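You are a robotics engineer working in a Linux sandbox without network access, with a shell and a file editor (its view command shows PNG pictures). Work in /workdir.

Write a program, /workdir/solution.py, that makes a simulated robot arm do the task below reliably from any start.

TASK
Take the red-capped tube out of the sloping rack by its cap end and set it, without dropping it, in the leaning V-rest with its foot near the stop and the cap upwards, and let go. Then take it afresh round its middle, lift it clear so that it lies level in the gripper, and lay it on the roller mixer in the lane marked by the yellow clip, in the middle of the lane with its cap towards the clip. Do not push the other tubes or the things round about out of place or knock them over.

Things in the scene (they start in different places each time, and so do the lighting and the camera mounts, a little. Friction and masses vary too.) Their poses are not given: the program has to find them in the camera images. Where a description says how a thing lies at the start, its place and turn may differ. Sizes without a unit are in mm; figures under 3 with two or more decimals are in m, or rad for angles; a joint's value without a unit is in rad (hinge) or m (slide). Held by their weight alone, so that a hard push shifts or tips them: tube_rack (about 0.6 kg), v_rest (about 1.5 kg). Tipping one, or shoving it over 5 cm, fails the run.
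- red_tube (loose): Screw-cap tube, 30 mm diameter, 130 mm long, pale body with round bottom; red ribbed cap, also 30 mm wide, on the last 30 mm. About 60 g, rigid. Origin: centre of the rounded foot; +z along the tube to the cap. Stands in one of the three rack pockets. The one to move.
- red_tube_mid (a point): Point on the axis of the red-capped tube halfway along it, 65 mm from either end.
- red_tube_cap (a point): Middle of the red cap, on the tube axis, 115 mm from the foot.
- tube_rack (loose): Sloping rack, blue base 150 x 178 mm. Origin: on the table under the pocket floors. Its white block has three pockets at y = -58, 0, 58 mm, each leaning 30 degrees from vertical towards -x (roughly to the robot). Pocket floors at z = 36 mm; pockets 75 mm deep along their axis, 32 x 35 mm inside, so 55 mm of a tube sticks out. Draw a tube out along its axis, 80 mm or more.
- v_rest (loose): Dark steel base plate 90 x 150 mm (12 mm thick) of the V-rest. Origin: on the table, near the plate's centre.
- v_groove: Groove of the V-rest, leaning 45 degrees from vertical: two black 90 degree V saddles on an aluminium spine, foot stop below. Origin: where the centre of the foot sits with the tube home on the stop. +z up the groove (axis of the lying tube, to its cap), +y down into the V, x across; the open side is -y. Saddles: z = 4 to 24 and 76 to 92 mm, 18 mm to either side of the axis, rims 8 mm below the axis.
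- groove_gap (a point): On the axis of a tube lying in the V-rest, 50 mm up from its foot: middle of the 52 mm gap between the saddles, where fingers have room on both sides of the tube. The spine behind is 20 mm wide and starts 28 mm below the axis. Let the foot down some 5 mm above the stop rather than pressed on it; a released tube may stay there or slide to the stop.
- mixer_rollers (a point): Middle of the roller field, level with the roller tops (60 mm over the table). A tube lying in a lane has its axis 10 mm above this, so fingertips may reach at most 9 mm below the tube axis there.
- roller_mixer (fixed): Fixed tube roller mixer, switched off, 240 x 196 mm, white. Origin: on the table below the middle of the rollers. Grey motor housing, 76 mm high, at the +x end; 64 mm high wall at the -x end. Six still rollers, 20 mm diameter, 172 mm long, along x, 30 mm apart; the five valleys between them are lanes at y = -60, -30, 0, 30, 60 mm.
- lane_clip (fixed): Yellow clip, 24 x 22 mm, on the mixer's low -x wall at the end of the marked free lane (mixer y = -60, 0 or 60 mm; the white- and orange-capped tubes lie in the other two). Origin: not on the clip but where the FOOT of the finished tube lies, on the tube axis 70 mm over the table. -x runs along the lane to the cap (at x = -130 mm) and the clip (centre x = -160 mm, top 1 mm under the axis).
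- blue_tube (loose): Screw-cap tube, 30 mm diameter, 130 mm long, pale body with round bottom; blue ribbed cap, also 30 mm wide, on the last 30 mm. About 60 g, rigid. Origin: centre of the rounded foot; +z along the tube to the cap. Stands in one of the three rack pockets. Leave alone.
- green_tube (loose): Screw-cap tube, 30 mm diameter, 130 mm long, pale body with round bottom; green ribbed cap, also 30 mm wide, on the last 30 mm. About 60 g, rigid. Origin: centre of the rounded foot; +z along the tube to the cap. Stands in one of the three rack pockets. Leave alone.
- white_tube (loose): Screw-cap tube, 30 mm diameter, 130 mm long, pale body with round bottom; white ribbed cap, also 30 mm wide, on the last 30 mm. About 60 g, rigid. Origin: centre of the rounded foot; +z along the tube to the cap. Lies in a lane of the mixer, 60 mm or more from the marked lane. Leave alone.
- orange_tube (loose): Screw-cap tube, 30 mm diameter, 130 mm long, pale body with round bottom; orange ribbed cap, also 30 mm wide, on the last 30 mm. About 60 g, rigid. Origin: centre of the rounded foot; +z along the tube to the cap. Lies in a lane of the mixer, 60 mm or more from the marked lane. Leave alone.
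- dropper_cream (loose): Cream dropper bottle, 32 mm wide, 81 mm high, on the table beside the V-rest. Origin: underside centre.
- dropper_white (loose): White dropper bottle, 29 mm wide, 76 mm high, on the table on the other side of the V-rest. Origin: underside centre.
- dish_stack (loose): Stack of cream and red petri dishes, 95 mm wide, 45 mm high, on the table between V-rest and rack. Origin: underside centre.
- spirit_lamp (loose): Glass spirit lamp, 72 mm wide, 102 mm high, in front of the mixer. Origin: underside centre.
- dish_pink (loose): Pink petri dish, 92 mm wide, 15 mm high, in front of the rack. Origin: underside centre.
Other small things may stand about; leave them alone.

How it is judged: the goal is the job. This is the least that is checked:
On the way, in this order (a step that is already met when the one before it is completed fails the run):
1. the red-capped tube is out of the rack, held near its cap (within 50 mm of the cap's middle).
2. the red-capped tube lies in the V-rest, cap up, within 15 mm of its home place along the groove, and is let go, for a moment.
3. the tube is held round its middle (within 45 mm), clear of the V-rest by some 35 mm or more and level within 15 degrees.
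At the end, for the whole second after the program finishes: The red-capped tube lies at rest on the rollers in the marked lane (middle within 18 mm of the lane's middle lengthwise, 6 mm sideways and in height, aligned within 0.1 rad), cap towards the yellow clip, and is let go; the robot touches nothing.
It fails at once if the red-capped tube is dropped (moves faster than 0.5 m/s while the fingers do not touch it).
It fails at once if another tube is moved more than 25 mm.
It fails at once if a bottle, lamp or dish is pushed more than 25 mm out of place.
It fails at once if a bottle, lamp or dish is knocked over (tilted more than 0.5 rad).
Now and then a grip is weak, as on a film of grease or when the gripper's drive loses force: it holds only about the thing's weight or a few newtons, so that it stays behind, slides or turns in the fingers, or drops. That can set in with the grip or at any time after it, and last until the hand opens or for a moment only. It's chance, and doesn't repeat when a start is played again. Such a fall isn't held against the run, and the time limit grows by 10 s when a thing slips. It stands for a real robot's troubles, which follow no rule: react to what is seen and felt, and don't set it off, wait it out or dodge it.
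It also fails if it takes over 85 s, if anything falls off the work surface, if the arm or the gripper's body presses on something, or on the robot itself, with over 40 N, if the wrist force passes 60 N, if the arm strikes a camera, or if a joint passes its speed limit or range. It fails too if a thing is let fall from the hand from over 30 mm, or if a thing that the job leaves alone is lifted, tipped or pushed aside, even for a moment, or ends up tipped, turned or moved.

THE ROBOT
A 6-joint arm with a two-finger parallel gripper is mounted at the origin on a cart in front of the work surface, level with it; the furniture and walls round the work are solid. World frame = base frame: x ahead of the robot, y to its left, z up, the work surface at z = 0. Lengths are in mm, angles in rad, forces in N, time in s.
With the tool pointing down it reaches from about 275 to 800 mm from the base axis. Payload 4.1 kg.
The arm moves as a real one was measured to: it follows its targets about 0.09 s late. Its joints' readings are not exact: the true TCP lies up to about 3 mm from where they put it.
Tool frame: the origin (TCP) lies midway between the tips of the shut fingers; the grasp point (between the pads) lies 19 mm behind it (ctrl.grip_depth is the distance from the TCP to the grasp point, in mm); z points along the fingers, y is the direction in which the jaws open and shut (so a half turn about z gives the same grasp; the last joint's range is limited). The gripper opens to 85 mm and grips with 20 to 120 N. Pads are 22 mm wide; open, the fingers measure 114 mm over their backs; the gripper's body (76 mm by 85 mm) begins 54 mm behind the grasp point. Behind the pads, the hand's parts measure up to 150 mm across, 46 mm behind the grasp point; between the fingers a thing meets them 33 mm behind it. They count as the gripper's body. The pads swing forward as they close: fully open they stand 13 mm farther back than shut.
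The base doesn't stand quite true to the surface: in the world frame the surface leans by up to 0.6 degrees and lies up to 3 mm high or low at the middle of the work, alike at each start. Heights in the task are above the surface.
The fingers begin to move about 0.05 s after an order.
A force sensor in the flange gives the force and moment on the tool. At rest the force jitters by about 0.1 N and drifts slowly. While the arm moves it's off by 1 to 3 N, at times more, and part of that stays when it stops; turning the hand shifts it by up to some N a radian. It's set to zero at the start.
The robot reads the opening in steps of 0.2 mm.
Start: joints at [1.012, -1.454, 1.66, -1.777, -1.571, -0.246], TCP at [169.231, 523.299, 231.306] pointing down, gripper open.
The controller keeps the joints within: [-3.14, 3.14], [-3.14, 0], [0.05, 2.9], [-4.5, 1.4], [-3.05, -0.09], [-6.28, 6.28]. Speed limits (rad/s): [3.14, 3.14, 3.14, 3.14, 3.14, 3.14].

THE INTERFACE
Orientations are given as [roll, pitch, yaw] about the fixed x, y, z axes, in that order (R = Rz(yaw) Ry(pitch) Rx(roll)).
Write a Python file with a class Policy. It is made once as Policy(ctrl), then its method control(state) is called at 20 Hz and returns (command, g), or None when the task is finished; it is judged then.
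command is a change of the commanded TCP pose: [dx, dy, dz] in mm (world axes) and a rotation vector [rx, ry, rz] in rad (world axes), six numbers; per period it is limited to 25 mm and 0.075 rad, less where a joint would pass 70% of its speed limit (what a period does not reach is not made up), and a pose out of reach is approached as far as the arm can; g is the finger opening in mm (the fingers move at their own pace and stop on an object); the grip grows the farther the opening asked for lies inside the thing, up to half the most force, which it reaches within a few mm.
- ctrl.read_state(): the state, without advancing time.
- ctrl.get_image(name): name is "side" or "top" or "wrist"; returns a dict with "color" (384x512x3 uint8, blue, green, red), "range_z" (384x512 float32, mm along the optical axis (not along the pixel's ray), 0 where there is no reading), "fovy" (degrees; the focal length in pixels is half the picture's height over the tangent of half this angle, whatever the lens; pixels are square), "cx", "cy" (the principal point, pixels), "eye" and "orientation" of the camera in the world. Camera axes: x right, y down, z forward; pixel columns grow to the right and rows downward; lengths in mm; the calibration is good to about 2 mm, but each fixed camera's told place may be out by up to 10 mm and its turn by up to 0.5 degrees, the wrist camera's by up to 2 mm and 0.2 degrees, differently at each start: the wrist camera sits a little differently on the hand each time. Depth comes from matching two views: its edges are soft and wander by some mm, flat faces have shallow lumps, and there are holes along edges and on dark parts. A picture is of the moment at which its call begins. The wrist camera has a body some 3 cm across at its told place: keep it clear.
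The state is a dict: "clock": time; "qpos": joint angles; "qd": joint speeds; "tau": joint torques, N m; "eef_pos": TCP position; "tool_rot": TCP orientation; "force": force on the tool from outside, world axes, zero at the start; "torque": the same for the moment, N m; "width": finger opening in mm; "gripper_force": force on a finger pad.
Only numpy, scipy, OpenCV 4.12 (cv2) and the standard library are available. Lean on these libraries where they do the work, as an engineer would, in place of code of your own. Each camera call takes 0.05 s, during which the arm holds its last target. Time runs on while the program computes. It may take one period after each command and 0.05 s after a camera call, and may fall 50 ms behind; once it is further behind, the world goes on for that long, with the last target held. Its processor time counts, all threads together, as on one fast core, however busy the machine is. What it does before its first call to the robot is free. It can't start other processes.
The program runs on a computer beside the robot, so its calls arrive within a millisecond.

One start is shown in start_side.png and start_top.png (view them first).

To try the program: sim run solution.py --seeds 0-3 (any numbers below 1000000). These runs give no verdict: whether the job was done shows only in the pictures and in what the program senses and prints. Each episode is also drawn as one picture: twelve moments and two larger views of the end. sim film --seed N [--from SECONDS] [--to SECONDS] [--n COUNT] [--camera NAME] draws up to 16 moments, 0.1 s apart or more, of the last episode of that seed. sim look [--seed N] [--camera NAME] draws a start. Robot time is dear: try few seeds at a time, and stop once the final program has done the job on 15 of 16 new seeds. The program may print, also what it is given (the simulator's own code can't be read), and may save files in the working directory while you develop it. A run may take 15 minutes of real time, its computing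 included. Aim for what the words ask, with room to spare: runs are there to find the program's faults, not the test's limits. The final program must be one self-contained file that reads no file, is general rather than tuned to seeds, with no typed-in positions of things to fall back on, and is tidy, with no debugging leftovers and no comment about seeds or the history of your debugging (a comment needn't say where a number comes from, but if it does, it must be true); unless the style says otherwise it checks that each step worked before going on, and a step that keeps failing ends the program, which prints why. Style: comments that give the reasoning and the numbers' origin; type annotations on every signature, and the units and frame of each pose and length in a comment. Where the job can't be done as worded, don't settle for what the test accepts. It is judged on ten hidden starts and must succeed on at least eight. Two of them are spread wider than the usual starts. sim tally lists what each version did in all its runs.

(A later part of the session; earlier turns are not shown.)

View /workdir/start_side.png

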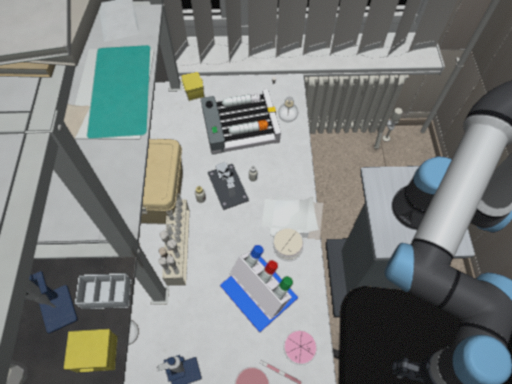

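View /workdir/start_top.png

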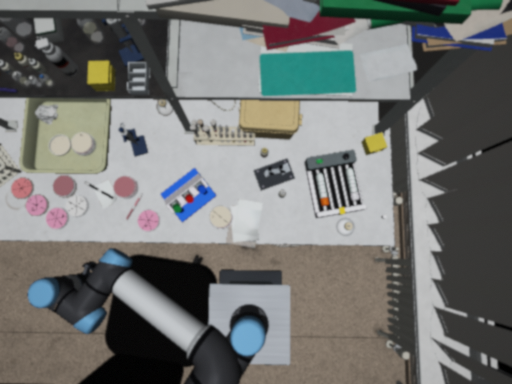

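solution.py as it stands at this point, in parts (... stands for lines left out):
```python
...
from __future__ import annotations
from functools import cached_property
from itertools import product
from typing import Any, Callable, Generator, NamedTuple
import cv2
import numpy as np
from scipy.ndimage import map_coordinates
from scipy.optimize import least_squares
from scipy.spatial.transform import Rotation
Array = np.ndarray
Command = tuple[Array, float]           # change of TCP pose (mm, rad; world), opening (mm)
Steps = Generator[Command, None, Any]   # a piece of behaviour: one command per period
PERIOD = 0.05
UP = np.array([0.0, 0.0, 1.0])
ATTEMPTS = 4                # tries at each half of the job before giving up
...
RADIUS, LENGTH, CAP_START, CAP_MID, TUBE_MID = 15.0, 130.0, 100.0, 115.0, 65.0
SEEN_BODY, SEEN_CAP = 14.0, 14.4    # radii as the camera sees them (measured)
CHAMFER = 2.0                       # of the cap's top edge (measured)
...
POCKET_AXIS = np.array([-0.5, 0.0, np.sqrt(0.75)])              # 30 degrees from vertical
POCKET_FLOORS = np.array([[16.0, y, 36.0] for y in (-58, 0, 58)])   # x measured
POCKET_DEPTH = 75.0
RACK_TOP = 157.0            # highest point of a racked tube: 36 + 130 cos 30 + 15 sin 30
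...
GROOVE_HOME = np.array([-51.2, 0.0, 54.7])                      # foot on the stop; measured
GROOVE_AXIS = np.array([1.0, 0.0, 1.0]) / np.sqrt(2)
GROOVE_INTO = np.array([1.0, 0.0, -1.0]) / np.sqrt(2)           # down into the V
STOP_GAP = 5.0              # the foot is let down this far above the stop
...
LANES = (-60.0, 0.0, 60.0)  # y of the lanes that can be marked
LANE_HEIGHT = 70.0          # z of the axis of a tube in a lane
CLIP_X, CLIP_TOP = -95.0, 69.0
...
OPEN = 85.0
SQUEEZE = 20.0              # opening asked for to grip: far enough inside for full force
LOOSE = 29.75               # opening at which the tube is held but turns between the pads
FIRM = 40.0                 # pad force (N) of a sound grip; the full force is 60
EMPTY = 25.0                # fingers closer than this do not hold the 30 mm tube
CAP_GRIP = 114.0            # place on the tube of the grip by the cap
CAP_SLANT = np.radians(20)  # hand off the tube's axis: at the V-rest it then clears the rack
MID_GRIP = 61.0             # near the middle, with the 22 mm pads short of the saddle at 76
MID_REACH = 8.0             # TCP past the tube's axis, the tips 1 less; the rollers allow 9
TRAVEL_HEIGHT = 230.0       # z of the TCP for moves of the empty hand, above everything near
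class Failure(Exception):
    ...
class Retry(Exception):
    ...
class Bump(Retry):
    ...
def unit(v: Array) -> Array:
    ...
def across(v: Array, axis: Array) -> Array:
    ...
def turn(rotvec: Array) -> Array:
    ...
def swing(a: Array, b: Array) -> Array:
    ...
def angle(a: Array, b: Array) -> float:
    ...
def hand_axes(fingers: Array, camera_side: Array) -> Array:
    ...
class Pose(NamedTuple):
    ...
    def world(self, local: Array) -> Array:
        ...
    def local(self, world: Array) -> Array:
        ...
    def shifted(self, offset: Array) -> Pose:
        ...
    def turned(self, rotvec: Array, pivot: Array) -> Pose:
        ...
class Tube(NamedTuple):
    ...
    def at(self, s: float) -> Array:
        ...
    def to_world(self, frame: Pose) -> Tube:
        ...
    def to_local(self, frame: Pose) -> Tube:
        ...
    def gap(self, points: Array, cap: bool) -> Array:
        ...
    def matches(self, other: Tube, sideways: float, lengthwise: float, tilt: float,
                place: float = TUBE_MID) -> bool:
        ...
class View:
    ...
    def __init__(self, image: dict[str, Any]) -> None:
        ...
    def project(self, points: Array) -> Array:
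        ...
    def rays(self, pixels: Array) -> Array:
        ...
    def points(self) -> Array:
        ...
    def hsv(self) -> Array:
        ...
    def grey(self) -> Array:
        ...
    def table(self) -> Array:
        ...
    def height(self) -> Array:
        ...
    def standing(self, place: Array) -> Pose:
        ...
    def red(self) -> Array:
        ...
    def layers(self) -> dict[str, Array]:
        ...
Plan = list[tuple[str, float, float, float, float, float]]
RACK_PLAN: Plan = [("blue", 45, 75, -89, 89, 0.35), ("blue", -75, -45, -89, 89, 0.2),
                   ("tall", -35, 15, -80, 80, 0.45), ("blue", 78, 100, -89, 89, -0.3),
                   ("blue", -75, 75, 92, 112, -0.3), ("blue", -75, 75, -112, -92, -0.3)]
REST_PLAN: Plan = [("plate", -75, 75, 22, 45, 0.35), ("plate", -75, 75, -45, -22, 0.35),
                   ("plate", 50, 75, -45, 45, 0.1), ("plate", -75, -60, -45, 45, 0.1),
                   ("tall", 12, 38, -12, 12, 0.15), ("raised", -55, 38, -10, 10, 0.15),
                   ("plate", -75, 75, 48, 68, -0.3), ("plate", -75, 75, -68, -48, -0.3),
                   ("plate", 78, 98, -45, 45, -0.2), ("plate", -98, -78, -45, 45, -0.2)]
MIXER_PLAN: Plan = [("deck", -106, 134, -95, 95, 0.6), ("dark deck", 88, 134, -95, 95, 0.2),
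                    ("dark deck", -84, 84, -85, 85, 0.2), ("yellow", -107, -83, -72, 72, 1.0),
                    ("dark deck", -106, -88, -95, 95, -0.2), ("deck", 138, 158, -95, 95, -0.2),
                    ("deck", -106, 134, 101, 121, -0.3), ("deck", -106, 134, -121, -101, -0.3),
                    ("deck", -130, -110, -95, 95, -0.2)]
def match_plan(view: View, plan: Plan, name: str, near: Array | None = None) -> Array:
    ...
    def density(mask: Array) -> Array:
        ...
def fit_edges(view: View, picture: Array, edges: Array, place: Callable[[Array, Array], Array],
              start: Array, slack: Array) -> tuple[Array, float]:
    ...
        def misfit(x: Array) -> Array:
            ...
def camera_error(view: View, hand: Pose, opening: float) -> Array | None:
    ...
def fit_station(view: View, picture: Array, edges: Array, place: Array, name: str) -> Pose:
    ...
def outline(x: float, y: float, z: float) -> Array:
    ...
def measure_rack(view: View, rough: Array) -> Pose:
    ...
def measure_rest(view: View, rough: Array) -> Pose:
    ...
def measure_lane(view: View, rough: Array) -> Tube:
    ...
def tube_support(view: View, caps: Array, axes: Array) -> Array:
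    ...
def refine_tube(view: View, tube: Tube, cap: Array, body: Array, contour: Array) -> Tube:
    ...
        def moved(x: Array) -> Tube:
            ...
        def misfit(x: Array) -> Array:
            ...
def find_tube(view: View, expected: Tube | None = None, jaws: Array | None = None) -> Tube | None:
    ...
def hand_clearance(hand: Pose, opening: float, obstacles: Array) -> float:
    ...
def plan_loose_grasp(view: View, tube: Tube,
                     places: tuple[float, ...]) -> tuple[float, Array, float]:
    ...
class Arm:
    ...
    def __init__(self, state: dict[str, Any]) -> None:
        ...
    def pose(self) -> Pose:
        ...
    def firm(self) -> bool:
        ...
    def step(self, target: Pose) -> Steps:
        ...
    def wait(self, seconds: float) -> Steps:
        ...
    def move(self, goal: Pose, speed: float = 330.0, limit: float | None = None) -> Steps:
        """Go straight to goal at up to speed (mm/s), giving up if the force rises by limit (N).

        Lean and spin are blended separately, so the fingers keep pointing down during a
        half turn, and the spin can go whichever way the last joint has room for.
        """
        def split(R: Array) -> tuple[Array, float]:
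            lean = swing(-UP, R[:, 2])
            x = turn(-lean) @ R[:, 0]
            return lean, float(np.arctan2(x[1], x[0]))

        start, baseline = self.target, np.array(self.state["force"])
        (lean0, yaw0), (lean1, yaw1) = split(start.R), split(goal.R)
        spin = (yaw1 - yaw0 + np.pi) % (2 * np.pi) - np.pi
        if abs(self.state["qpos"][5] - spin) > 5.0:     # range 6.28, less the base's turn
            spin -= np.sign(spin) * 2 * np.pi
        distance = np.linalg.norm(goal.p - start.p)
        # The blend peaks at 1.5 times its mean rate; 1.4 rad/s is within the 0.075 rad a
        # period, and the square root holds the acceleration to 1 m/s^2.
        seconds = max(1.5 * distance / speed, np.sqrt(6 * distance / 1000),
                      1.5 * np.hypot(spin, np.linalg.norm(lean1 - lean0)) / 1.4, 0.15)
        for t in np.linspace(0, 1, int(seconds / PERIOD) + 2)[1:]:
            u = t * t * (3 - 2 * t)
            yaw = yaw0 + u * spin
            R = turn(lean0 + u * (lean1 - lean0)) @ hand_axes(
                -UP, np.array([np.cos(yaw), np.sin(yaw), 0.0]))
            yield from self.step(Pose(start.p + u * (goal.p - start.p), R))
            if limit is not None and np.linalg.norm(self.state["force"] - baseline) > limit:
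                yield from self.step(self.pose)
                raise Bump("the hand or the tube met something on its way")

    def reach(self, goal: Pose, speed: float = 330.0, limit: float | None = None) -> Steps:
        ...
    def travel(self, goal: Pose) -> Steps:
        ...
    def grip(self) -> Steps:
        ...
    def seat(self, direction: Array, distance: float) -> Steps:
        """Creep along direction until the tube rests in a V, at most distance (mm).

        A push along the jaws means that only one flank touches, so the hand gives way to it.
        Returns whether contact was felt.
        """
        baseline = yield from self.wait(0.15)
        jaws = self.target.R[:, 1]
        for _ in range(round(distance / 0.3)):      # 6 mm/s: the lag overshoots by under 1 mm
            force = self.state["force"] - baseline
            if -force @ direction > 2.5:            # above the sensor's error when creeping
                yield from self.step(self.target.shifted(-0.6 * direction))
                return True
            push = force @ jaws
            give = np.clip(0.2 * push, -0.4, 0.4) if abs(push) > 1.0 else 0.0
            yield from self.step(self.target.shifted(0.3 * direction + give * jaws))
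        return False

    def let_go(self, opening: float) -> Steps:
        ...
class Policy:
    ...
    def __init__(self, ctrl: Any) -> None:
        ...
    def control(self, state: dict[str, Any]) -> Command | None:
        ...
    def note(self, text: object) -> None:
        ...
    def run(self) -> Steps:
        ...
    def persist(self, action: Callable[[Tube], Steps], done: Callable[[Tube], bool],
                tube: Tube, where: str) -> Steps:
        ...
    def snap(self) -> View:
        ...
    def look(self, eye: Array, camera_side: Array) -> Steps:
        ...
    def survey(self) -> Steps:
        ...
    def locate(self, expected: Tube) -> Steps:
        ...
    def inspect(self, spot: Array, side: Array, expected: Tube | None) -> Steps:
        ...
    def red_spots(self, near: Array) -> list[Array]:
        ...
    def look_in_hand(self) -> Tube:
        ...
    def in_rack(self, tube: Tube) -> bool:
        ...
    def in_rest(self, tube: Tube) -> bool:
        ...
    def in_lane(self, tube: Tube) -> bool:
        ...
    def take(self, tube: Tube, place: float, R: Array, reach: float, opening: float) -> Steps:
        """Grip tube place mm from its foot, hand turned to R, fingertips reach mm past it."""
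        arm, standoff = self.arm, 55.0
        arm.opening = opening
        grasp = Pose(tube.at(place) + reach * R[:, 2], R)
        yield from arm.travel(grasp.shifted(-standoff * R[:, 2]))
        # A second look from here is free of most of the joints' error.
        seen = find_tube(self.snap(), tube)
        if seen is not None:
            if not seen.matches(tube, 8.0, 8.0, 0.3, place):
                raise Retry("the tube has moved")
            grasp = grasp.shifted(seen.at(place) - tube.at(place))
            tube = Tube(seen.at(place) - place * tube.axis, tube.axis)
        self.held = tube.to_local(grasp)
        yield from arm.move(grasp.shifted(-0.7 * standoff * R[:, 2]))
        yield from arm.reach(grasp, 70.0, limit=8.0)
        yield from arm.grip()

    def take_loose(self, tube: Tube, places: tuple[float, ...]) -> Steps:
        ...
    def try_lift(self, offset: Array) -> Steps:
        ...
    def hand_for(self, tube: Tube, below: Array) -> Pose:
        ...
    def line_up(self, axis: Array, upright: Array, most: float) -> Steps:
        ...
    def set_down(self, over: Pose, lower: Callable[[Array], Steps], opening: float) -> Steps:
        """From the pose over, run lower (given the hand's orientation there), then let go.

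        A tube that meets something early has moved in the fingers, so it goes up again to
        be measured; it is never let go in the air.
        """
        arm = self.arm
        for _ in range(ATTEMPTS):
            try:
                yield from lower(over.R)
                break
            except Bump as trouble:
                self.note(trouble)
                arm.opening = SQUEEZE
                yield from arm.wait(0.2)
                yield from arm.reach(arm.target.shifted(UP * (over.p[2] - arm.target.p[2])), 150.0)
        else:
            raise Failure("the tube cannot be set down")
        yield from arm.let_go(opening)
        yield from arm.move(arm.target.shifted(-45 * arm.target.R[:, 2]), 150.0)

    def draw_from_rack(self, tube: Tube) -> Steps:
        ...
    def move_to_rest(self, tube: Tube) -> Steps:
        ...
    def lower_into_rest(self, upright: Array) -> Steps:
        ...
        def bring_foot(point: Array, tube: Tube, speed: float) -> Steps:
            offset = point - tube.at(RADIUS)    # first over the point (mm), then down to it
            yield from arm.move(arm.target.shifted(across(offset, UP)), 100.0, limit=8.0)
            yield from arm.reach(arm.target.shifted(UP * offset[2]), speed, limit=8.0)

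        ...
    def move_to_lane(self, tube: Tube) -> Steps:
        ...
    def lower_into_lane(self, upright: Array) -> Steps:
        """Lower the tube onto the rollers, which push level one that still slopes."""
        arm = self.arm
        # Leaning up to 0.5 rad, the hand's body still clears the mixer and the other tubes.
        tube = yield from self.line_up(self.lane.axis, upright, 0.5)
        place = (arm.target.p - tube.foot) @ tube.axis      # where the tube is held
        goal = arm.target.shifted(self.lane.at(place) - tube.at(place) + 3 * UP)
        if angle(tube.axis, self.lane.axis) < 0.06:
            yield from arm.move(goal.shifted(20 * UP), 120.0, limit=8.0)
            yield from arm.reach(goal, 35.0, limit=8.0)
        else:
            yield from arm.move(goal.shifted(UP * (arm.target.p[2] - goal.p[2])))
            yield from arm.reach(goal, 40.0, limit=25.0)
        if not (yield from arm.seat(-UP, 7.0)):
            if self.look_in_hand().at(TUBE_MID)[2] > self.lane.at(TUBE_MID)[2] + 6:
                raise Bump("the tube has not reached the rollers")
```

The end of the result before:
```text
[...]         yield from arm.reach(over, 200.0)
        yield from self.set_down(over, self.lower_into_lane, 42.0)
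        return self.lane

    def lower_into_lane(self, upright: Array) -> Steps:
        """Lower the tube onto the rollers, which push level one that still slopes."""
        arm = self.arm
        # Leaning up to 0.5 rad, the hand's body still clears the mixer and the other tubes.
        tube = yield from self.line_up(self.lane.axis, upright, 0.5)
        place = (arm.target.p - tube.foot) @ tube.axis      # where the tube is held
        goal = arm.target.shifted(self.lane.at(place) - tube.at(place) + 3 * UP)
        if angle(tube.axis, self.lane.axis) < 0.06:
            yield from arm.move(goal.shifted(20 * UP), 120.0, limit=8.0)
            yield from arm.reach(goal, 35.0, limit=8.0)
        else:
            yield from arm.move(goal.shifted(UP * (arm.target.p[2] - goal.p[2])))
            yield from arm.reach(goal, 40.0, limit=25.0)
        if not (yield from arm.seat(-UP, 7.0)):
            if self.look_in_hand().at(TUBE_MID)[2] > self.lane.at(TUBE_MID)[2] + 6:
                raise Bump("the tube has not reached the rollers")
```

```bash
cd /workdir; python3 - <<'E'
s=open('solution.py').read()
def rep(a,b):
    global s
    assert a in s,a
    s=s.replace(a,b)
rep('''        if abs(self.state["qpos"][5] - spin) > 5.0:     # range 6.28, less the base's turn
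''','''        # Only large spins, made in free space, may go the long way round. The joint's range
        # is 6.28, part of which the base's turn may use up.
        if abs(spin) > 0.8 and abs(self.state["qpos"][5] - spin) > 4.6:
''')
rep("tube.at(place) + 3 * UP)","tube.at(place) + 4 * UP)")
rep("arm.seat(-UP, 7.0)","arm.seat(-UP, 8.0)")
rep('''            give = np.clip(0.2 * push, -0.4, 0.4) if abs(push) > 1.0 else 0.0
''','''            give = np.clip(0.2 * push, -0.4, 0.4) if abs(push) > 1.0 else 0.0       # mm
''')
rep('''        """Bring''','''        """Bring''') if False else None
rep('''        # A second look from here is free of most of the joints' error.''','''        # From here, with the arm posed almost as for the grasp, the joints' error cancels.''')
rep('''            offset = point - tube.at(RADIUS)    # first over the point (mm), then down to it
''','''            """Bring the centre of the foot over point (mm), then down to it at speed (mm/s)."""
            offset = point - tube.at(RADIUS)
''')
rep('''        """From the pose over, run lower (given the hand's orientation there), then let go.
''','''        """From the TCP pose over, run lower(over's orientation), then open to opening (mm).
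''')
rep("# mm, own frame","# mm, own frame") if False else None
open('solution.py','w').write(s)
E
sed -n '1,/^class Arm/p' solution.py
```

```bash
cd /workdir; sim run solution.py --seeds 100-107
```

```text
"""Move the red-capped tube: sloping rack -> V-rest -> marked lane of the roller mixer.

The overhead camera finds the three stations roughly and the wrist camera measures them.
The tube is measured afresh before every grasp, in the hand, and after every release, so
a tube that has stayed behind, turned or fallen is simply dealt with where it is.

Lengths are in mm, angles in rad, forces in N, time in s. Points, directions and poses are
in the world frame unless a comment names another. Dimensions come from the task sheet
unless marked "measured" (from wrist camera pictures).
"""
from __future__ import annotations

from functools import cached_property
from itertools import product
from typing import Any, Callable, Generator, NamedTuple

import cv2
import numpy as np
from scipy.ndimage import map_coordinates
from scipy.optimize import least_squares
from scipy.spatial.transform import Rotation

Array = np.ndarray
Command = tuple[Array, float]           # change of TCP pose (mm, rad; world), opening (mm)
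Steps = Generator[Command, None, Any]   # a piece of behaviour: one command per period

PERIOD = 0.05
UP = np.array([0.0, 0.0, 1.0])
ATTEMPTS = 4                # tries at each half of the job before giving up

# Tube; places on it are distances from the foot along its axis.
RADIUS, LENGTH, CAP_START, CAP_MID, TUBE_MID = 15.0, 130.0, 100.0, 115.0, 65.0
SEEN_BODY, SEEN_CAP = 14.0, 14.4    # radii as the camera sees them (measured)
CHAMFER = 2.0                       # of the cap's top edge (measured)

# Rack frame: origin on the table under the centre of the blue base.
POCKET_AXIS = np.array([-0.5, 0.0, np.sqrt(0.75)])              # 30 degrees from vertical
POCKET_FLOORS = np.array([[16.0, y, 36.0] for y in (-58, 0, 58)])   # x measured
POCKET_DEPTH = 75.0
RACK_TOP = 157.0            # highest point of a racked tube: 36 + 130 cos 30 + 15 sin 30

# V-rest frame: origin on the table under the centre of the plate, +x towards the high end.
GROOVE_HOME = np.array([-51.2, 0.0, 54.7])                      # foot on the stop; measured
GROOVE_AXIS = np.array([1.0, 0.0, 1.0]) / np.sqrt(2)
GROOVE_INTO = np.array([1.0, 0.0, -1.0]) / np.sqrt(2)           # down into the V
STOP_GAP = 5.0              # the foot is let down this far above the stop

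# Mixer frame: as on the task sheet.
LANES = (-60.0, 0.0, 60.0)  # y of the lanes that can be marked
LANE_HEIGHT = 70.0          # z of the axis of a tube in a lane
CLIP_X, CLIP_TOP = -95.0, 69.0

# Hand, in the tool frame.
OPEN = 85.0
SQUEEZE = 20.0              # opening asked for to grip: far enough inside for full force
LOOSE = 29.75               # opening at which the tube is held but turns between the pads
FIRM = 40.0                 # pad force (N) of a sound grip; the full force is 60
EMPTY = 25.0                # fingers closer than this do not hold the 30 mm tube
CAP_GRIP = 114.0            # place on the tube of the grip by the cap
CAP_SLANT = np.radians(20)  # hand off the tube's axis: at the V-rest it then clears the rack
MID_GRIP = 61.0             # near the middle, with the 22 mm pads short of the saddle at 76
MID_REACH = 8.0             # TCP past the tube's axis, the tips 1 less; the rollers allow 9
TRAVEL_HEIGHT = 230.0       # z of the TCP for moves of the empty hand, above everything near


class Failure(Exception):
    """The job cannot go on."""


class Retry(Exception):
    """This attempt went wrong; the tube has to be found and taken again."""


class Bump(Retry):
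    """A guarded move met something."""


# ---------------------------------------------------------------------------- geometry

def unit(v: Array) -> Array:
    """Vectors (last axis) scaled to length one."""
    return v / np.maximum(np.linalg.norm(v, axis=-1, keepdims=True), 1e-9)


def across(v: Array, axis: Array) -> Array:
    """The part of v at right angles to the unit vector axis."""
    return v - np.sum(v * axis, axis=-1, keepdims=True) * axis


def turn(rotvec: Array) -> Array:
    """Rotation matrix of a rotation vector (rad)."""
    return Rotation.from_rotvec(rotvec).as_matrix()


def swing(a: Array, b: Array) -> Array:
    """Rotation vector (rad) of the least turn from direction a to direction b."""
    normal = np.cross(a, b)
    return unit(normal) * np.arctan2(np.linalg.norm(normal), a @ b)


def angle(a: Array, b: Array) -> float:
    """Angle (rad) between two directions."""
    return float(np.linalg.norm(swing(a, b)))


def hand_axes(fingers: Array, camera_side: Array) -> Array:
    """Tool orientation with z along fingers and x (where the camera sits) to camera_side."""
    x = unit(across(camera_side, fingers))
    return np.column_stack([x, np.cross(fingers, x), fingers])


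class Pose(NamedTuple):
    """A frame in the world: origin (mm) and rotation matrix."""
    p: Array
    R: Array

    def world(self, local: Array) -> Array:
        """Points of this frame in the world (mm)."""
        return np.asarray(local) @ self.R.T + self.p

    def local(self, world: Array) -> Array:
        """World points in this frame (mm)."""
        return (world - self.p) @ self.R

    def shifted(self, offset: Array) -> Pose:
        """Moved by offset (mm, world)."""
        return Pose(self.p + offset, self.R)

    def turned(self, rotvec: Array, pivot: Array) -> Pose:
        """Turned by rotvec (rad, world) about the point pivot (mm, world)."""
        R = turn(rotvec)
        return Pose(pivot + R @ (self.p - pivot), R @ self.R)


class Tube(NamedTuple):
    """A tube's foot (mm) and its unit axis towards the cap, in the world or tool frame."""
    foot: Array
    axis: Array

    def at(self, s: float) -> Array:
        """The point on the axis s mm from the foot."""
        return self.foot + s * self.axis

    def to_world(self, frame: Pose) -> Tube:
        """This tube, given in frame, in the world."""
        return Tube(frame.world(self.foot), frame.R @ self.axis)

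    def to_local(self, frame: Pose) -> Tube:
        """This tube, given in the world, in frame."""
        return Tube(frame.local(self.foot), self.axis @ frame.R)

    def gap(self, points: Array, cap: bool) -> Array:
        """Signed distance (mm) of points from the surface of the cap or of the body."""
        rel = points - self.foot
        s = rel @ self.axis
        r = np.linalg.norm(across(rel, self.axis), axis=-1)
        if not cap:     # round at the foot; pale points on the cap's stretch do not fit
            side = np.hypot(r, np.minimum(s - RADIUS, 0)) - SEEN_BODY
            return np.where(s > CAP_START, np.hypot(side, s - CAP_START), side)
        side, end = r - SEEN_CAP, np.abs(s - CAP_MID) - (LENGTH - CAP_MID)
        outside = np.hypot(np.maximum(side, 0), np.maximum(end, 0))
        return outside + np.minimum(np.maximum(side, s - LENGTH), 0)

    def matches(self, other: Tube, sideways: float, lengthwise: float, tilt: float,
                place: float = TUBE_MID) -> bool:
        """Whether a place on it (mm) and its axis (rad) lie within these limits of other's."""
        off = self.at(place) - other.at(place)
        return bool(np.linalg.norm(across(off, other.axis)) < sideways
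                    and abs(off @ other.axis) < lengthwise
                    and angle(self.axis, other.axis) < tilt)


# -------------------------------------------------------------------------- perception

class View:
    """One colour and depth picture, with the camera's pose in the world."""

    def __init__(self, image: dict[str, Any]) -> None:
        self.color = image["color"]
        self.depth = image["range_z"].astype(float)     # mm along the optical axis
        self.focal = self.depth.shape[0] / 2 / np.tan(np.radians(image["fovy"]) / 2)
        self.centre = np.array([image["cx"], image["cy"]])
        self.camera = Pose(np.array(image["eye"], float),
                           Rotation.from_euler("xyz", image["orientation"]).as_matrix())
        self.valid = self.depth > 0

    def project(self, points: Array) -> Array:
        """Pixel (column, row) of world points (mm)."""
        local = self.camera.local(points)
        return local[..., :2] / np.maximum(local[..., 2:], 1.0) * self.focal + self.centre

    def rays(self, pixels: Array) -> Array:
        """World directions through pixels, scaled to unit depth."""
        xy = (pixels - self.centre) / self.focal
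        return np.concatenate([xy, np.ones_like(xy[..., :1])], axis=-1) @ self.camera.R.T

    @cached_property
    def points(self) -> Array:
        """World point (mm) of every pixel."""
        pixels = np.indices(self.depth.shape)[::-1].transpose(1, 2, 0)
        return self.camera.p + self.rays(pixels) * self.depth[..., None]

    @cached_property
    def hsv(self) -> Array:
        """Hue (0-180), saturation and value (0-255) planes."""
        return cv2.cvtColor(self.color, cv2.COLOR_BGR2HSV).astype(int).transpose(2, 0, 1)

    @cached_property
    def grey(self) -> Array:
        """Brightness, 0-255."""
        return self.color.mean(axis=2)

    @cached_property
    def table(self) -> Array:
        """(a, b, c) of the table's plane z = a x + b y + c (mm) as this camera sees it."""
        pts = self.points[::4, ::4][self.valid[::4, ::4]]
        pts = pts[np.abs(pts[:, 2]) < 30]   # the worst camera error is about 20 mm
        if len(pts) < 300:
            raise Failure("the table is not in view")
        rows = np.column_stack([pts[:, :2], np.ones(len(pts))])
        plane = np.array([0.0, 0.0, np.median(pts[:, 2])])
        for _ in range(6):                  # refit to the better-fitting points
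            error = np.abs(pts[:, 2] - rows @ plane)
            keep = error < 2 * np.median(error)
            plane = np.linalg.lstsq(rows[keep], pts[keep, 2], rcond=None)[0]
        return plane

    @cached_property
    def height(self) -> Array:
        """Height (mm) of every pixel over the table."""
        return self.points[..., 2] - self.points[..., :2] @ self.table[:2] - self.table[2]

    def standing(self, place: Array) -> Pose:
        """Frame of a thing standing on the table at place = (x mm, y mm, yaw rad)."""
        normal = unit(np.array([-self.table[0], -self.table[1], 1.0]))
        return Pose(np.array([place[0], place[1], self.table @ [place[0], place[1], 1.0]]),
                    turn(swing(UP, normal)) @ turn(UP * place[2]))

    @cached_property
    def red(self) -> Array:
        """Mask of cap red.

        Measured: hue 0 +- 2 (orange cap 10 to 12), saturation over 140 (red dishes under 120).
        """
        hue, sat, value = self.hsv
        return ((hue <= 5) | (hue >= 174)) & (sat > 135) & (value > 25)

    @cached_property
    def layers(self) -> dict[str, Array]:
        """Masks, by colour and height over the table, of what tells the stations apart."""
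        hue, sat, _ = self.hsv
        h = self.height
        dark = self.grey < 0.6 * np.median(self.grey[self.valid & (np.abs(h) < 6)])
        blue = (np.abs(hue - 111) < 12) & (sat > 130)
        low, middling = (h > -10) & (h < 35), (h > 40) & (h < 95)
        masks = {"blue": blue & low, "plate": dark & ~blue & low,
                 "raised": (h > 35) & (h < 170), "tall": (h > 75) & (h < 170),
                 "deck": middling, "dark deck": dark & middling,
                 "yellow": (np.abs(hue - 27) < 9) & (sat > 90) & middling}
        return {name: mask & self.valid for name, mask in masks.items()}


# A station's plan: (layer, x from, x to, y from, y to, weight) in its own frame, measured.
# Each box scores its weight times the share of it that the layer covers.
Plan = list[tuple[str, float, float, float, float, float]]
RACK_PLAN: Plan = [("blue", 45, 75, -89, 89, 0.35), ("blue", -75, -45, -89, 89, 0.2),
                   ("tall", -35, 15, -80, 80, 0.45), ("blue", 78, 100, -89, 89, -0.3),
                   ("blue", -75, 75, 92, 112, -0.3), ("blue", -75, 75, -112, -92, -0.3)]
REST_PLAN: Plan = [("plate", -75, 75, 22, 45, 0.35), ("plate", -75, 75, -45, -22, 0.35),
                   ("plate", 50, 75, -45, 45, 0.1), ("plate", -75, -60, -45, 45, 0.1),
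                   ("tall", 12, 38, -12, 12, 0.15), ("raised", -55, 38, -10, 10, 0.15),
                   ("plate", -75, 75, 48, 68, -0.3), ("plate", -75, 75, -68, -48, -0.3),
                   ("plate", 78, 98, -45, 45, -0.2), ("plate", -98, -78, -45, 45, -0.2)]
MIXER_PLAN: Plan = [("deck", -106, 134, -95, 95, 0.6), ("dark deck", 88, 134, -95, 95, 0.2),
                    ("dark deck", -84, 84, -85, 85, 0.2), ("yellow", -107, -83, -72, 72, 1.0),
                    ("dark deck", -106, -88, -95, 95, -0.2), ("deck", 138, 158, -95, 95, -0.2),
                    ("deck", -106, 134, 101, 121, -0.3), ("deck", -106, 134, -121, -101, -0.3),
                    ("deck", -130, -110, -95, 95, -0.2)]


def match_plan(view: View, plan: Plan, name: str, near: Array | None = None) -> Array:
    """Where a station stands, (x mm, y mm, yaw rad): anywhere in reach, or close to near."""
    half = 185.0    # half the side of a square that holds any plan at any yaw
    if near is None:
        cell, yaws = 6.0, np.radians(np.arange(-180, 180, 6))
        low, high = np.array([275.0, -700.0]), np.array([800.0, 700.0])     # the arm's reach
    else:           # the overhead camera is out by up to some 25 mm
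        cell, yaws = 2.5, near[2] + np.radians(np.arange(-12, 12.1, 2))
        low, high = near[:2] - 45, near[:2] + 45
    n = int(half / cell)
    bins = [np.arange(lo - (n + 0.5) * cell, hi + n * cell, cell) for lo, hi in zip(low, high)]
    names = sorted({box[0] for box in plan})

    def density(mask: Array) -> Array:
        counts = np.histogram2d(*view.points[mask][:, :2].T, bins=bins)[0]
        return cv2.GaussianBlur(counts.astype(np.float32), (3, 3), 0.6)

    seen = density(view.valid) + 1e-3
    ground = np.dstack([density(view.layers[layer]) / seen for layer in names])
    pattern = np.zeros((2 * n + 1, 2 * n + 1, len(names)), np.float32)  # rows x, columns y
    grid = np.arange(-n, n + 1) * cell
    for layer, x0, x1, y0, y1, weight in plan:
        box = np.outer((grid >= x0) & (grid <= x1), (grid >= y0) & (grid <= y1))
        pattern[box, names.index(layer)] += weight / box.sum()
    best, place = 0.0, np.zeros(3)
    for yaw in yaws:
        spin = cv2.getRotationMatrix2D((n, n), np.degrees(yaw), 1.0)
        scores = cv2.matchTemplate(ground, cv2.warpAffine(pattern, spin, pattern.shape[:2]),
                                   cv2.TM_CCORR)
        _, score, _, (col, row) = cv2.minMaxLoc(scores)
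        if score > best:
            best, place = score, np.array([low[0] + row * cell, low[1] + col * cell, yaw])
    if best < 0.4:  # a clear view scores 0.7 to 1
        raise Failure(f"the {name} was not found")
    return place


def fit_edges(view: View, picture: Array, edges: Array, place: Callable[[Array, Array], Array],
              start: Array, slack: Array) -> tuple[Array, float]:
    """Fit straight model edges to the steps in a one-channel picture.

    edges holds pairs of end points (mm, model frame), ordered so that the brighter side is
    on the right as seen in the picture; place(parameters, points) puts model points in the
    world. The parameters are held loosely, by slack, to start. Returns them and the share
    of the edge that was found within a pixel.
    """
    along = np.linspace(0.1, 0.9, 16)[None, :, None]
    model = (edges[:, :1] * (1 - along) + edges[:, 1:] * along).reshape(-1, 3)
    ahead = model + np.repeat(unit(edges[:, 1] - edges[:, 0]), along.size, axis=0)
    x = start
    for reach in (8.0, 4.0, 2.5):           # pixels searched to either side
        pixels = view.project(place(x, model))
        normals = unit(view.project(place(x, ahead)) - pixels)[:, ::-1] * [-1, 1]
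        offsets = np.arange(-reach, reach + 0.1, 0.25)
        lines = pixels[:, None] + offsets[None, :, None] * normals[:, None]
        profile = map_coordinates(picture, [lines[..., 1], lines[..., 0]], order=1, mode="nearest")
        rise = profile[:, 6:] - profile[:, :-6]     # over 1.5 pixels, an edge's width
        found = pixels + offsets[3:-3][rise.argmax(axis=1), None] * normals
        sharp = rise.max(axis=1) > 8                # grey levels, above the noise

        def misfit(x: Array) -> Array:
            off = np.sum((view.project(place(x, model)) - found) * normals, axis=1)
            return np.concatenate([off[sharp], (x - start) / slack])

        x = least_squares(misfit, x, loss="cauchy", x_scale=slack).x
    return x, float(np.sum(np.abs(misfit(x)[:-len(x)]) < 1.0) / len(model))


def camera_error(view: View, hand: Pose, opening: float) -> Array | None:
    """How far the wrist camera sits from its told place (mm, tool frame), if it shows.

    The outline of the fully open pads is a calibration target fixed to the hand.
    """
    y, tip = opening / 2 + 0.3, -13.0   # blur makes a dark pad look 0.3 mm thinner (measured)
    right = np.array([[(9.4, y + 6, tip), (9.4, y + 1, tip)],   # rounded top edge (measured)
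                      [(7, y, tip), (-9, y, tip)],
                      [(-11, y, tip - 2), (-11, y, tip - 15)],
                      [(11, y + 6, tip - 16), (11, y + 6, tip - 5)]])
    edges = np.concatenate([right, right[:, ::-1] * [1, -1, 1]])
    error, share = fit_edges(view, view.grey, edges, lambda x, pts: hand.world(pts - x),
                             np.zeros(3), np.full(3, 2.0))
    return error if share > 0.6 else None


def fit_station(view: View, picture: Array, edges: Array, place: Array, name: str) -> Pose:
    """A station's frame from its edges (mm, own frame), starting at place (x, y, yaw)."""
    place, share = fit_edges(view, picture, edges, lambda x, pts: view.standing(x).world(pts),
                             place, np.array([10.0, 10.0, 0.1]))
    if share < 0.3:
        raise Failure(f"the {name} does not match its picture")
    return view.standing(place)


def outline(x: float, y: float, z: float) -> Array:
    """Edges of a level rectangle (half sides x, y, height z; mm), darker inside."""
    corners = np.array([(-x, -y, z), (x, -y, z), (x, y, z), (-x, y, z)])
    return np.stack([corners, np.roll(corners, -1, axis=0)], axis=1)


def measure_rack(view: View, rough: Array) -> Pose:
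    """The rack's frame, from the outline of its blue base."""
    unblue = view.color[..., 2].astype(float) - view.color[..., 0]
    return fit_station(view, unblue, outline(73.5, 87.5, 10.0),     # top face, measured
                       match_plan(view, RACK_PLAN, "rack", rough), "rack")


def measure_rest(view: View, rough: Array) -> Pose:
    """The V-rest's frame, from the outline of its dark plate."""
    return fit_station(view, view.grey, outline(74.2, 44.4, 12.0),  # top face, measured
                       match_plan(view, REST_PLAN, "V-rest", rough), "V-rest")


def measure_lane(view: View, rough: Array) -> Tube:
    """Where the tube is to lie: along the black rollers, starting from the yellow clip."""
    place = match_plan(view, MIXER_PLAN, "mixer", rough)
    mixer = view.standing(place)
    local = mixer.local(view.points)
    on_wall = (np.abs(local[..., 0] - CLIP_X) < 25) & (np.abs(local[..., 1]) < 85)
    clip = cv2.morphologyEx((view.layers["yellow"] & on_wall).astype(np.uint8),
                            cv2.MORPH_CLOSE, np.ones((5, 5)))
    if clip.sum() < 100:
        raise Failure("the yellow clip was not found")
    # Colour is sharper than depth, so the clip's centre is cast onto the height of its top.
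    eye = mixer.local(view.camera.p)
    ray = view.rays(np.argwhere(clip).mean(axis=0)[::-1]) @ mixer.R
    centre = eye + ray * (CLIP_TOP - eye[2]) / ray[2]
    lane = min(LANES, key=lambda y: abs(y - centre[1]))
    place[:2] = mixer.world([centre[0] - CLIP_X, centre[1] - lane, 0.0])[:2]
    edges = []      # outlines of the lane's two rollers (radius 10, axes 50 high, 30 apart)
    for y in (lane - 15, lane + 15):
        flank = 9.5 * unit(np.array([0.0, eye[2] - 50, y - eye[1]]))    # 10 less the blur
        ends = np.array([(-75.0, y, 50.0), (75.0, y, 50.0)])
        edges += [ends - flank, ends[::-1] + flank]
    mixer = fit_station(view, view.grey, np.array(edges), place, "mixer")
    return Tube(np.array([TUBE_MID, lane, LANE_HEIGHT]), np.array([-1.0, 0, 0])).to_world(mixer)


def tube_support(view: View, caps: Array, axes: Array) -> Array:
    """How well the depth picture bears out tubes with these cap centres (mm) and axes.

    Spots on the side that faces the camera count for a tube where the depth agrees, against
    it where the camera sees past them, and not at all where something hides them or the
    view grazes them.
    """
    centres = caps[:, None] + (np.arange(20.0, 126, 7) - CAP_MID)[:, None] * axes[:, None]
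    front = unit(across(view.camera.p - centres, axes[:, None]))
    side = np.cross(front, axes[:, None])
    spots = np.concatenate([centres + RADIUS * (np.cos(a) * front + np.sin(a) * side)
                            for a in (-0.7, 0.0, 0.7)], axis=1)
    cols, rows = np.moveaxis(view.project(spots), -1, 0)
    seen = map_coordinates(view.depth, [rows, cols], order=0)
    beyond = np.where(seen > 0, seen - view.camera.local(spots)[..., 2], -np.inf)
    facing = np.tile(np.sum(front * unit(view.camera.p - centres), axis=-1) > 0.3, 3)
    return np.mean(facing * (np.maximum(1 - np.abs(beyond) / 6, 0) - (beyond > 8)), axis=1)


def refine_tube(view: View, tube: Tube, cap: Array, body: Array, contour: Array) -> Tube:
    """Fit a tube to red (cap) and pale (body) world points and the cap's outline (pixels)."""
    turns = np.linspace(0, 2 * np.pi, 180, endpoint=False)
    compass = np.array([np.cos(turns), np.sin(turns)])
    mm_per_pixel = view.camera.local(tube.at(CAP_MID))[2] / view.focal
    for band in (7.0, 3.5, 2.0):            # mm from the surface for a pale point to count
        near = body[np.abs(tube.gap(body, False)) < band]
        near = near[::len(near) // 250 + 1]
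        start, tilts = tube, np.linalg.svd(tube.axis[None])[2][1:]

        def moved(x: Array) -> Tube:
            axis = unit(start.axis + x[3:] @ tilts / 50)    # x[3:]: mm at 50 mm from the cap
            return Tube(start.at(CAP_MID) + x[:3] - CAP_MID * axis, axis)

        def misfit(x: Array) -> Array:
            trial = moved(x)
            ring = unit(across(compass[:, ::5].T @ tilts, trial.axis))
            rims = view.project(np.concatenate([trial.at(CAP_START + 0.5) + SEEN_CAP * ring,
                                                trial.at(LENGTH - CHAMFER) + SEEN_CAP * ring,
                                                trial.at(LENGTH) + (SEEN_CAP - CHAMFER) * ring]))
            # The cap's picture is convex, so a pixel's distance from its outline is the
            # most by which it passes the rims in any direction.
            outside = np.max(contour @ compass - np.max(rims @ compass, axis=0), axis=1)
            return np.concatenate([0.6 * trial.gap(cap, True), 0.6 * trial.gap(near, False),
                                   2 * mm_per_pixel * outside, 0.05 * x])   # colour is sharper

        tube = moved(least_squares(misfit, np.zeros(5), loss="cauchy", f_scale=band / 2.5,
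                                   max_nfev=12).x)
    return tube


def find_tube(view: View, expected: Tube | None = None, jaws: Array | None = None) -> Tube | None:
    """The red-capped tube in a wrist picture; expected, if given, is tried first.

    jaws is the direction (world) in which the fingers press on a held tube, which can only
    lie square to it.
    """
    kernel = np.ones((5, 5), np.uint8)      # depth is soft along edges: keep off them
    pale = (view.hsv[1] < 70) & (view.grey > 0.4 * np.percentile(view.grey, 80))
    pale_points = view.points[(cv2.erode(pale.astype(np.uint8), kernel) > 0) & view.valid][::3]
    red = cv2.morphologyEx(view.red.astype(np.uint8), cv2.MORPH_CLOSE, kernel)
    _, labels, stats, _ = cv2.connectedComponentsWithStats(red)
    inner = (cv2.erode(red, kernel) > 0) & view.valid
    spiral = np.arange(1200) + 0.5          # directions about 6 degrees apart
    z = 1 - 2 * spiral / len(spiral)
    turns = np.pi * (3 - np.sqrt(5)) * spiral
    axes = np.column_stack([np.sqrt(1 - z * z) * np.cos(turns),
                            np.sqrt(1 - z * z) * np.sin(turns), z])
    if jaws is not None:
        axes = unit(across(axes, jaws))
    best, best_score = None, 0.0
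    for label in 1 + np.flatnonzero(stats[1:, cv2.CC_STAT_AREA] > 150):
        patch = labels == label
        cap = view.points[patch & inner]
        if len(cap) < 40:
            continue
        cap = cap[::len(cap) // 200 + 1]
        face = np.median(cap, axis=0)
        if not 6 < np.percentile(np.linalg.norm(cap - face, axis=1), 90) < 24:
            continue                        # not the size of a cap
        centre = face + 13 * unit(face - view.camera.p)
        body = pale_points[np.linalg.norm(pale_points - centre, axis=1) < LENGTH]
        contour = max(cv2.findContours(patch.astype(np.uint8), cv2.RETR_EXTERNAL,
                                       cv2.CHAIN_APPROX_NONE)[0], key=len)[:, 0]
        contour = contour[::len(contour) // 120 + 1].astype(float)
        guesses = []
        if expected is not None and np.linalg.norm(expected.at(CAP_MID) - centre) < 40:
            guesses.append(expected.axis)
        guesses.append(axes[tube_support(view, centre[None], axes).argmax()])
        guesses.append(unit(view.camera.p - centre))    # end on, the cap hides the body
        for axis in guesses:
            tube = refine_tube(view, Tube(centre - CAP_MID * axis, axis), cap, body, contour)
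            on_cap = np.mean(np.abs(tube.gap(cap, True)) < 2)
            support = tube_support(view, tube.at(CAP_MID)[None], tube.axis[None])[0]
            if jaws is not None and abs(tube.axis @ jaws) > 0.15:
                continue
            # Clutter lends any guess a little support, so a later one must be clearly better.
            if on_cap > 0.7 and support > -0.1 and 2 * on_cap + support > best_score + 0.1:
                best, best_score = tube, 2 * on_cap + support
                if support > 0.3:           # a third of the tube is plainly there
                    break
    return best


def hand_clearance(hand: Pose, opening: float, obstacles: Array) -> float:
    """Room (mm) between world points and the hand, on its straight way in to this pose."""
    x, y, z = hand.local(obstacles).T
    parts = [(np.abs(x) - 11, np.abs(np.abs(y) - opening / 2 - 7) - 7, z),  # pads
             (np.abs(x) - 20, np.abs(y) - opening / 2 - 32, z + 40),        # knuckles
             (np.abs(x) - 20, np.abs(y) - 75, z + 60),                      # links
             (np.abs(x) - 38, np.abs(y) - 43, z + 70),                      # body
             (np.abs(x - 71) - 20, np.abs(y) - 20, z + 122)]                # camera
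    gaps = np.min([np.max(part, axis=0) for part in parts], axis=0)
    return float(np.sort(gaps)[5]) if len(gaps) > 5 else np.inf     # allow a few stray points


def plan_loose_grasp(view: View, tube: Tube,
                     places: tuple[float, ...]) -> tuple[float, Array, float]:
    """Place on a fallen tube (mm), tool orientation and opening (mm) that leave the hand room."""
    points, heights = view.points[view.valid][::3], view.height[view.valid][::3]
    other = ((np.linalg.norm(points - tube.at(TUBE_MID), axis=1) < 200) & (heights < 200)
             & (np.minimum(tube.gap(points, True), tube.gap(points, False)) > 6))
    down = unit(across(-UP, tube.axis))
    # If nothing else will do, flat litter such as paper is left to the force guard.
    for floor, rolls in ((-10.0, (0.0, -0.2, 0.2, -0.45, 0.45)), (28.0, (0.0,))):
        obstacles, options = points[other & (heights > floor)], []
        for (rank, place), roll, flip, opening in product(enumerate(places), rolls,
                                                          (False, True), (44.0, 37.0)):
            # The camera is best on the side from which it sees both the cap and the body.
            side = tube.axis if (place < CAP_START) != flip else -tube.axis
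            R = hand_axes(turn(tube.axis * roll) @ down, side)
            room = hand_clearance(Pose(tube.at(place) + MID_REACH * R[:, 2], R), opening, obstacles)
            if room > 0 and R[2, 2] < -0.55:    # leaning no more than about 55 degrees
                merit = min(room, 4.0) - 0.5 * rank - 2 * abs(roll) - 2 * flip + opening / 7
                options.append((merit, place, R, opening))
        if options:
            return max(options, key=lambda option: option[0])[1:]
    raise Failure("the tube lies where the fingers have no room round it")


# ----------------------------------------------------------------------------- the arm

class Arm:
```

```text
seed 100: ran (42.28 s, 1.03 s of it while the program computed)
  peaks (forces smoothed over 0.04 s; joint_speed as a share of its limit): {'wrist_N': 5.17, 'joint_speed': 0.63}
  printed:
    Done: the tube lies in the marked lane.
seed 101: ran (44.02 s, 0.97 s of it while the program computed)
  peaks (forces smoothed over 0.04 s; joint_speed as a share of its limit): {'wrist_N': 5.68, 'joint_speed': 0.68}
  printed:
    Done: the tube lies in the marked lane.
seed 102: ran (42.83 s, 1.02 s of it while the program computed)
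  peaks (forces smoothed over 0.04 s; joint_speed as a share of its limit): {'wrist_N': 4.07, 'joint_speed': 0.64}
  printed:
    Done: the tube lies in the marked lane.
seed 103: ran (42.83 s, 1.07 s of it while the program computed)
  peaks (forces smoothed over 0.04 s; joint_speed as a share of its limit): {'wrist_N': 3.34, 'joint_speed': 0.6}
  printed:
    Done: the tube lies in the marked lane.
seed 104: ran (42.57 s, 0.97 s of it while the program computed)
  peaks (forces smoothed over 0.04 s; joint_speed as a share of its limit): {'wrist_N': 5.49, 'joint_speed': 0.51}
  printed:
    Done: the tube lies in the marked lane.
seed 105: ran (43.44 s, 1.04 s of it while the program computed)
  peaks (forces smoothed over 0.04 s; joint_speed as a share of its limit): {'wrist_N': 4.9, 'joint_speed': 0.56}
  printed:
    Done: the tube lies in the marked lane.
seed 106: ran (43.8 s, 0.95 s of it while the program computed)
  peaks (forces smoothed over 0.04 s; joint_speed as a share of its limit): {'wrist_N': 5.9, 'joint_speed': 0.53}
  printed:
    Done: the tube lies in the marked lane.
seed 107: ran (43.23 s, 0.92 s of it while the program computed)
  peaks (forces smoothed over 0.04 s; joint_speed as a share of its limit): {'wrist_N': 5.4, 'joint_speed': 0.53}
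  printed:
    Done: the tube lies in the marked lane.
seed 100 drawn, picture: /workdir/pics/film_37_100.png
seed 101 drawn, picture: /workdir/pics/film_37_101.png
seed 102 drawn, picture: /workdir/pics/film_37_102.png
seed 103 drawn, picture: /workdir/pics/film_37_103.png
seed 104 drawn, picture: /workdir/pics/film_37_104.png
seed 105 drawn, picture: /workdir/pics/film_37_105.png
seed 106 drawn, picture: /workdir/pics/film_37_106.png
seed 107 drawn, picture: /workdir/pics/film_37_107.png
8 run
```

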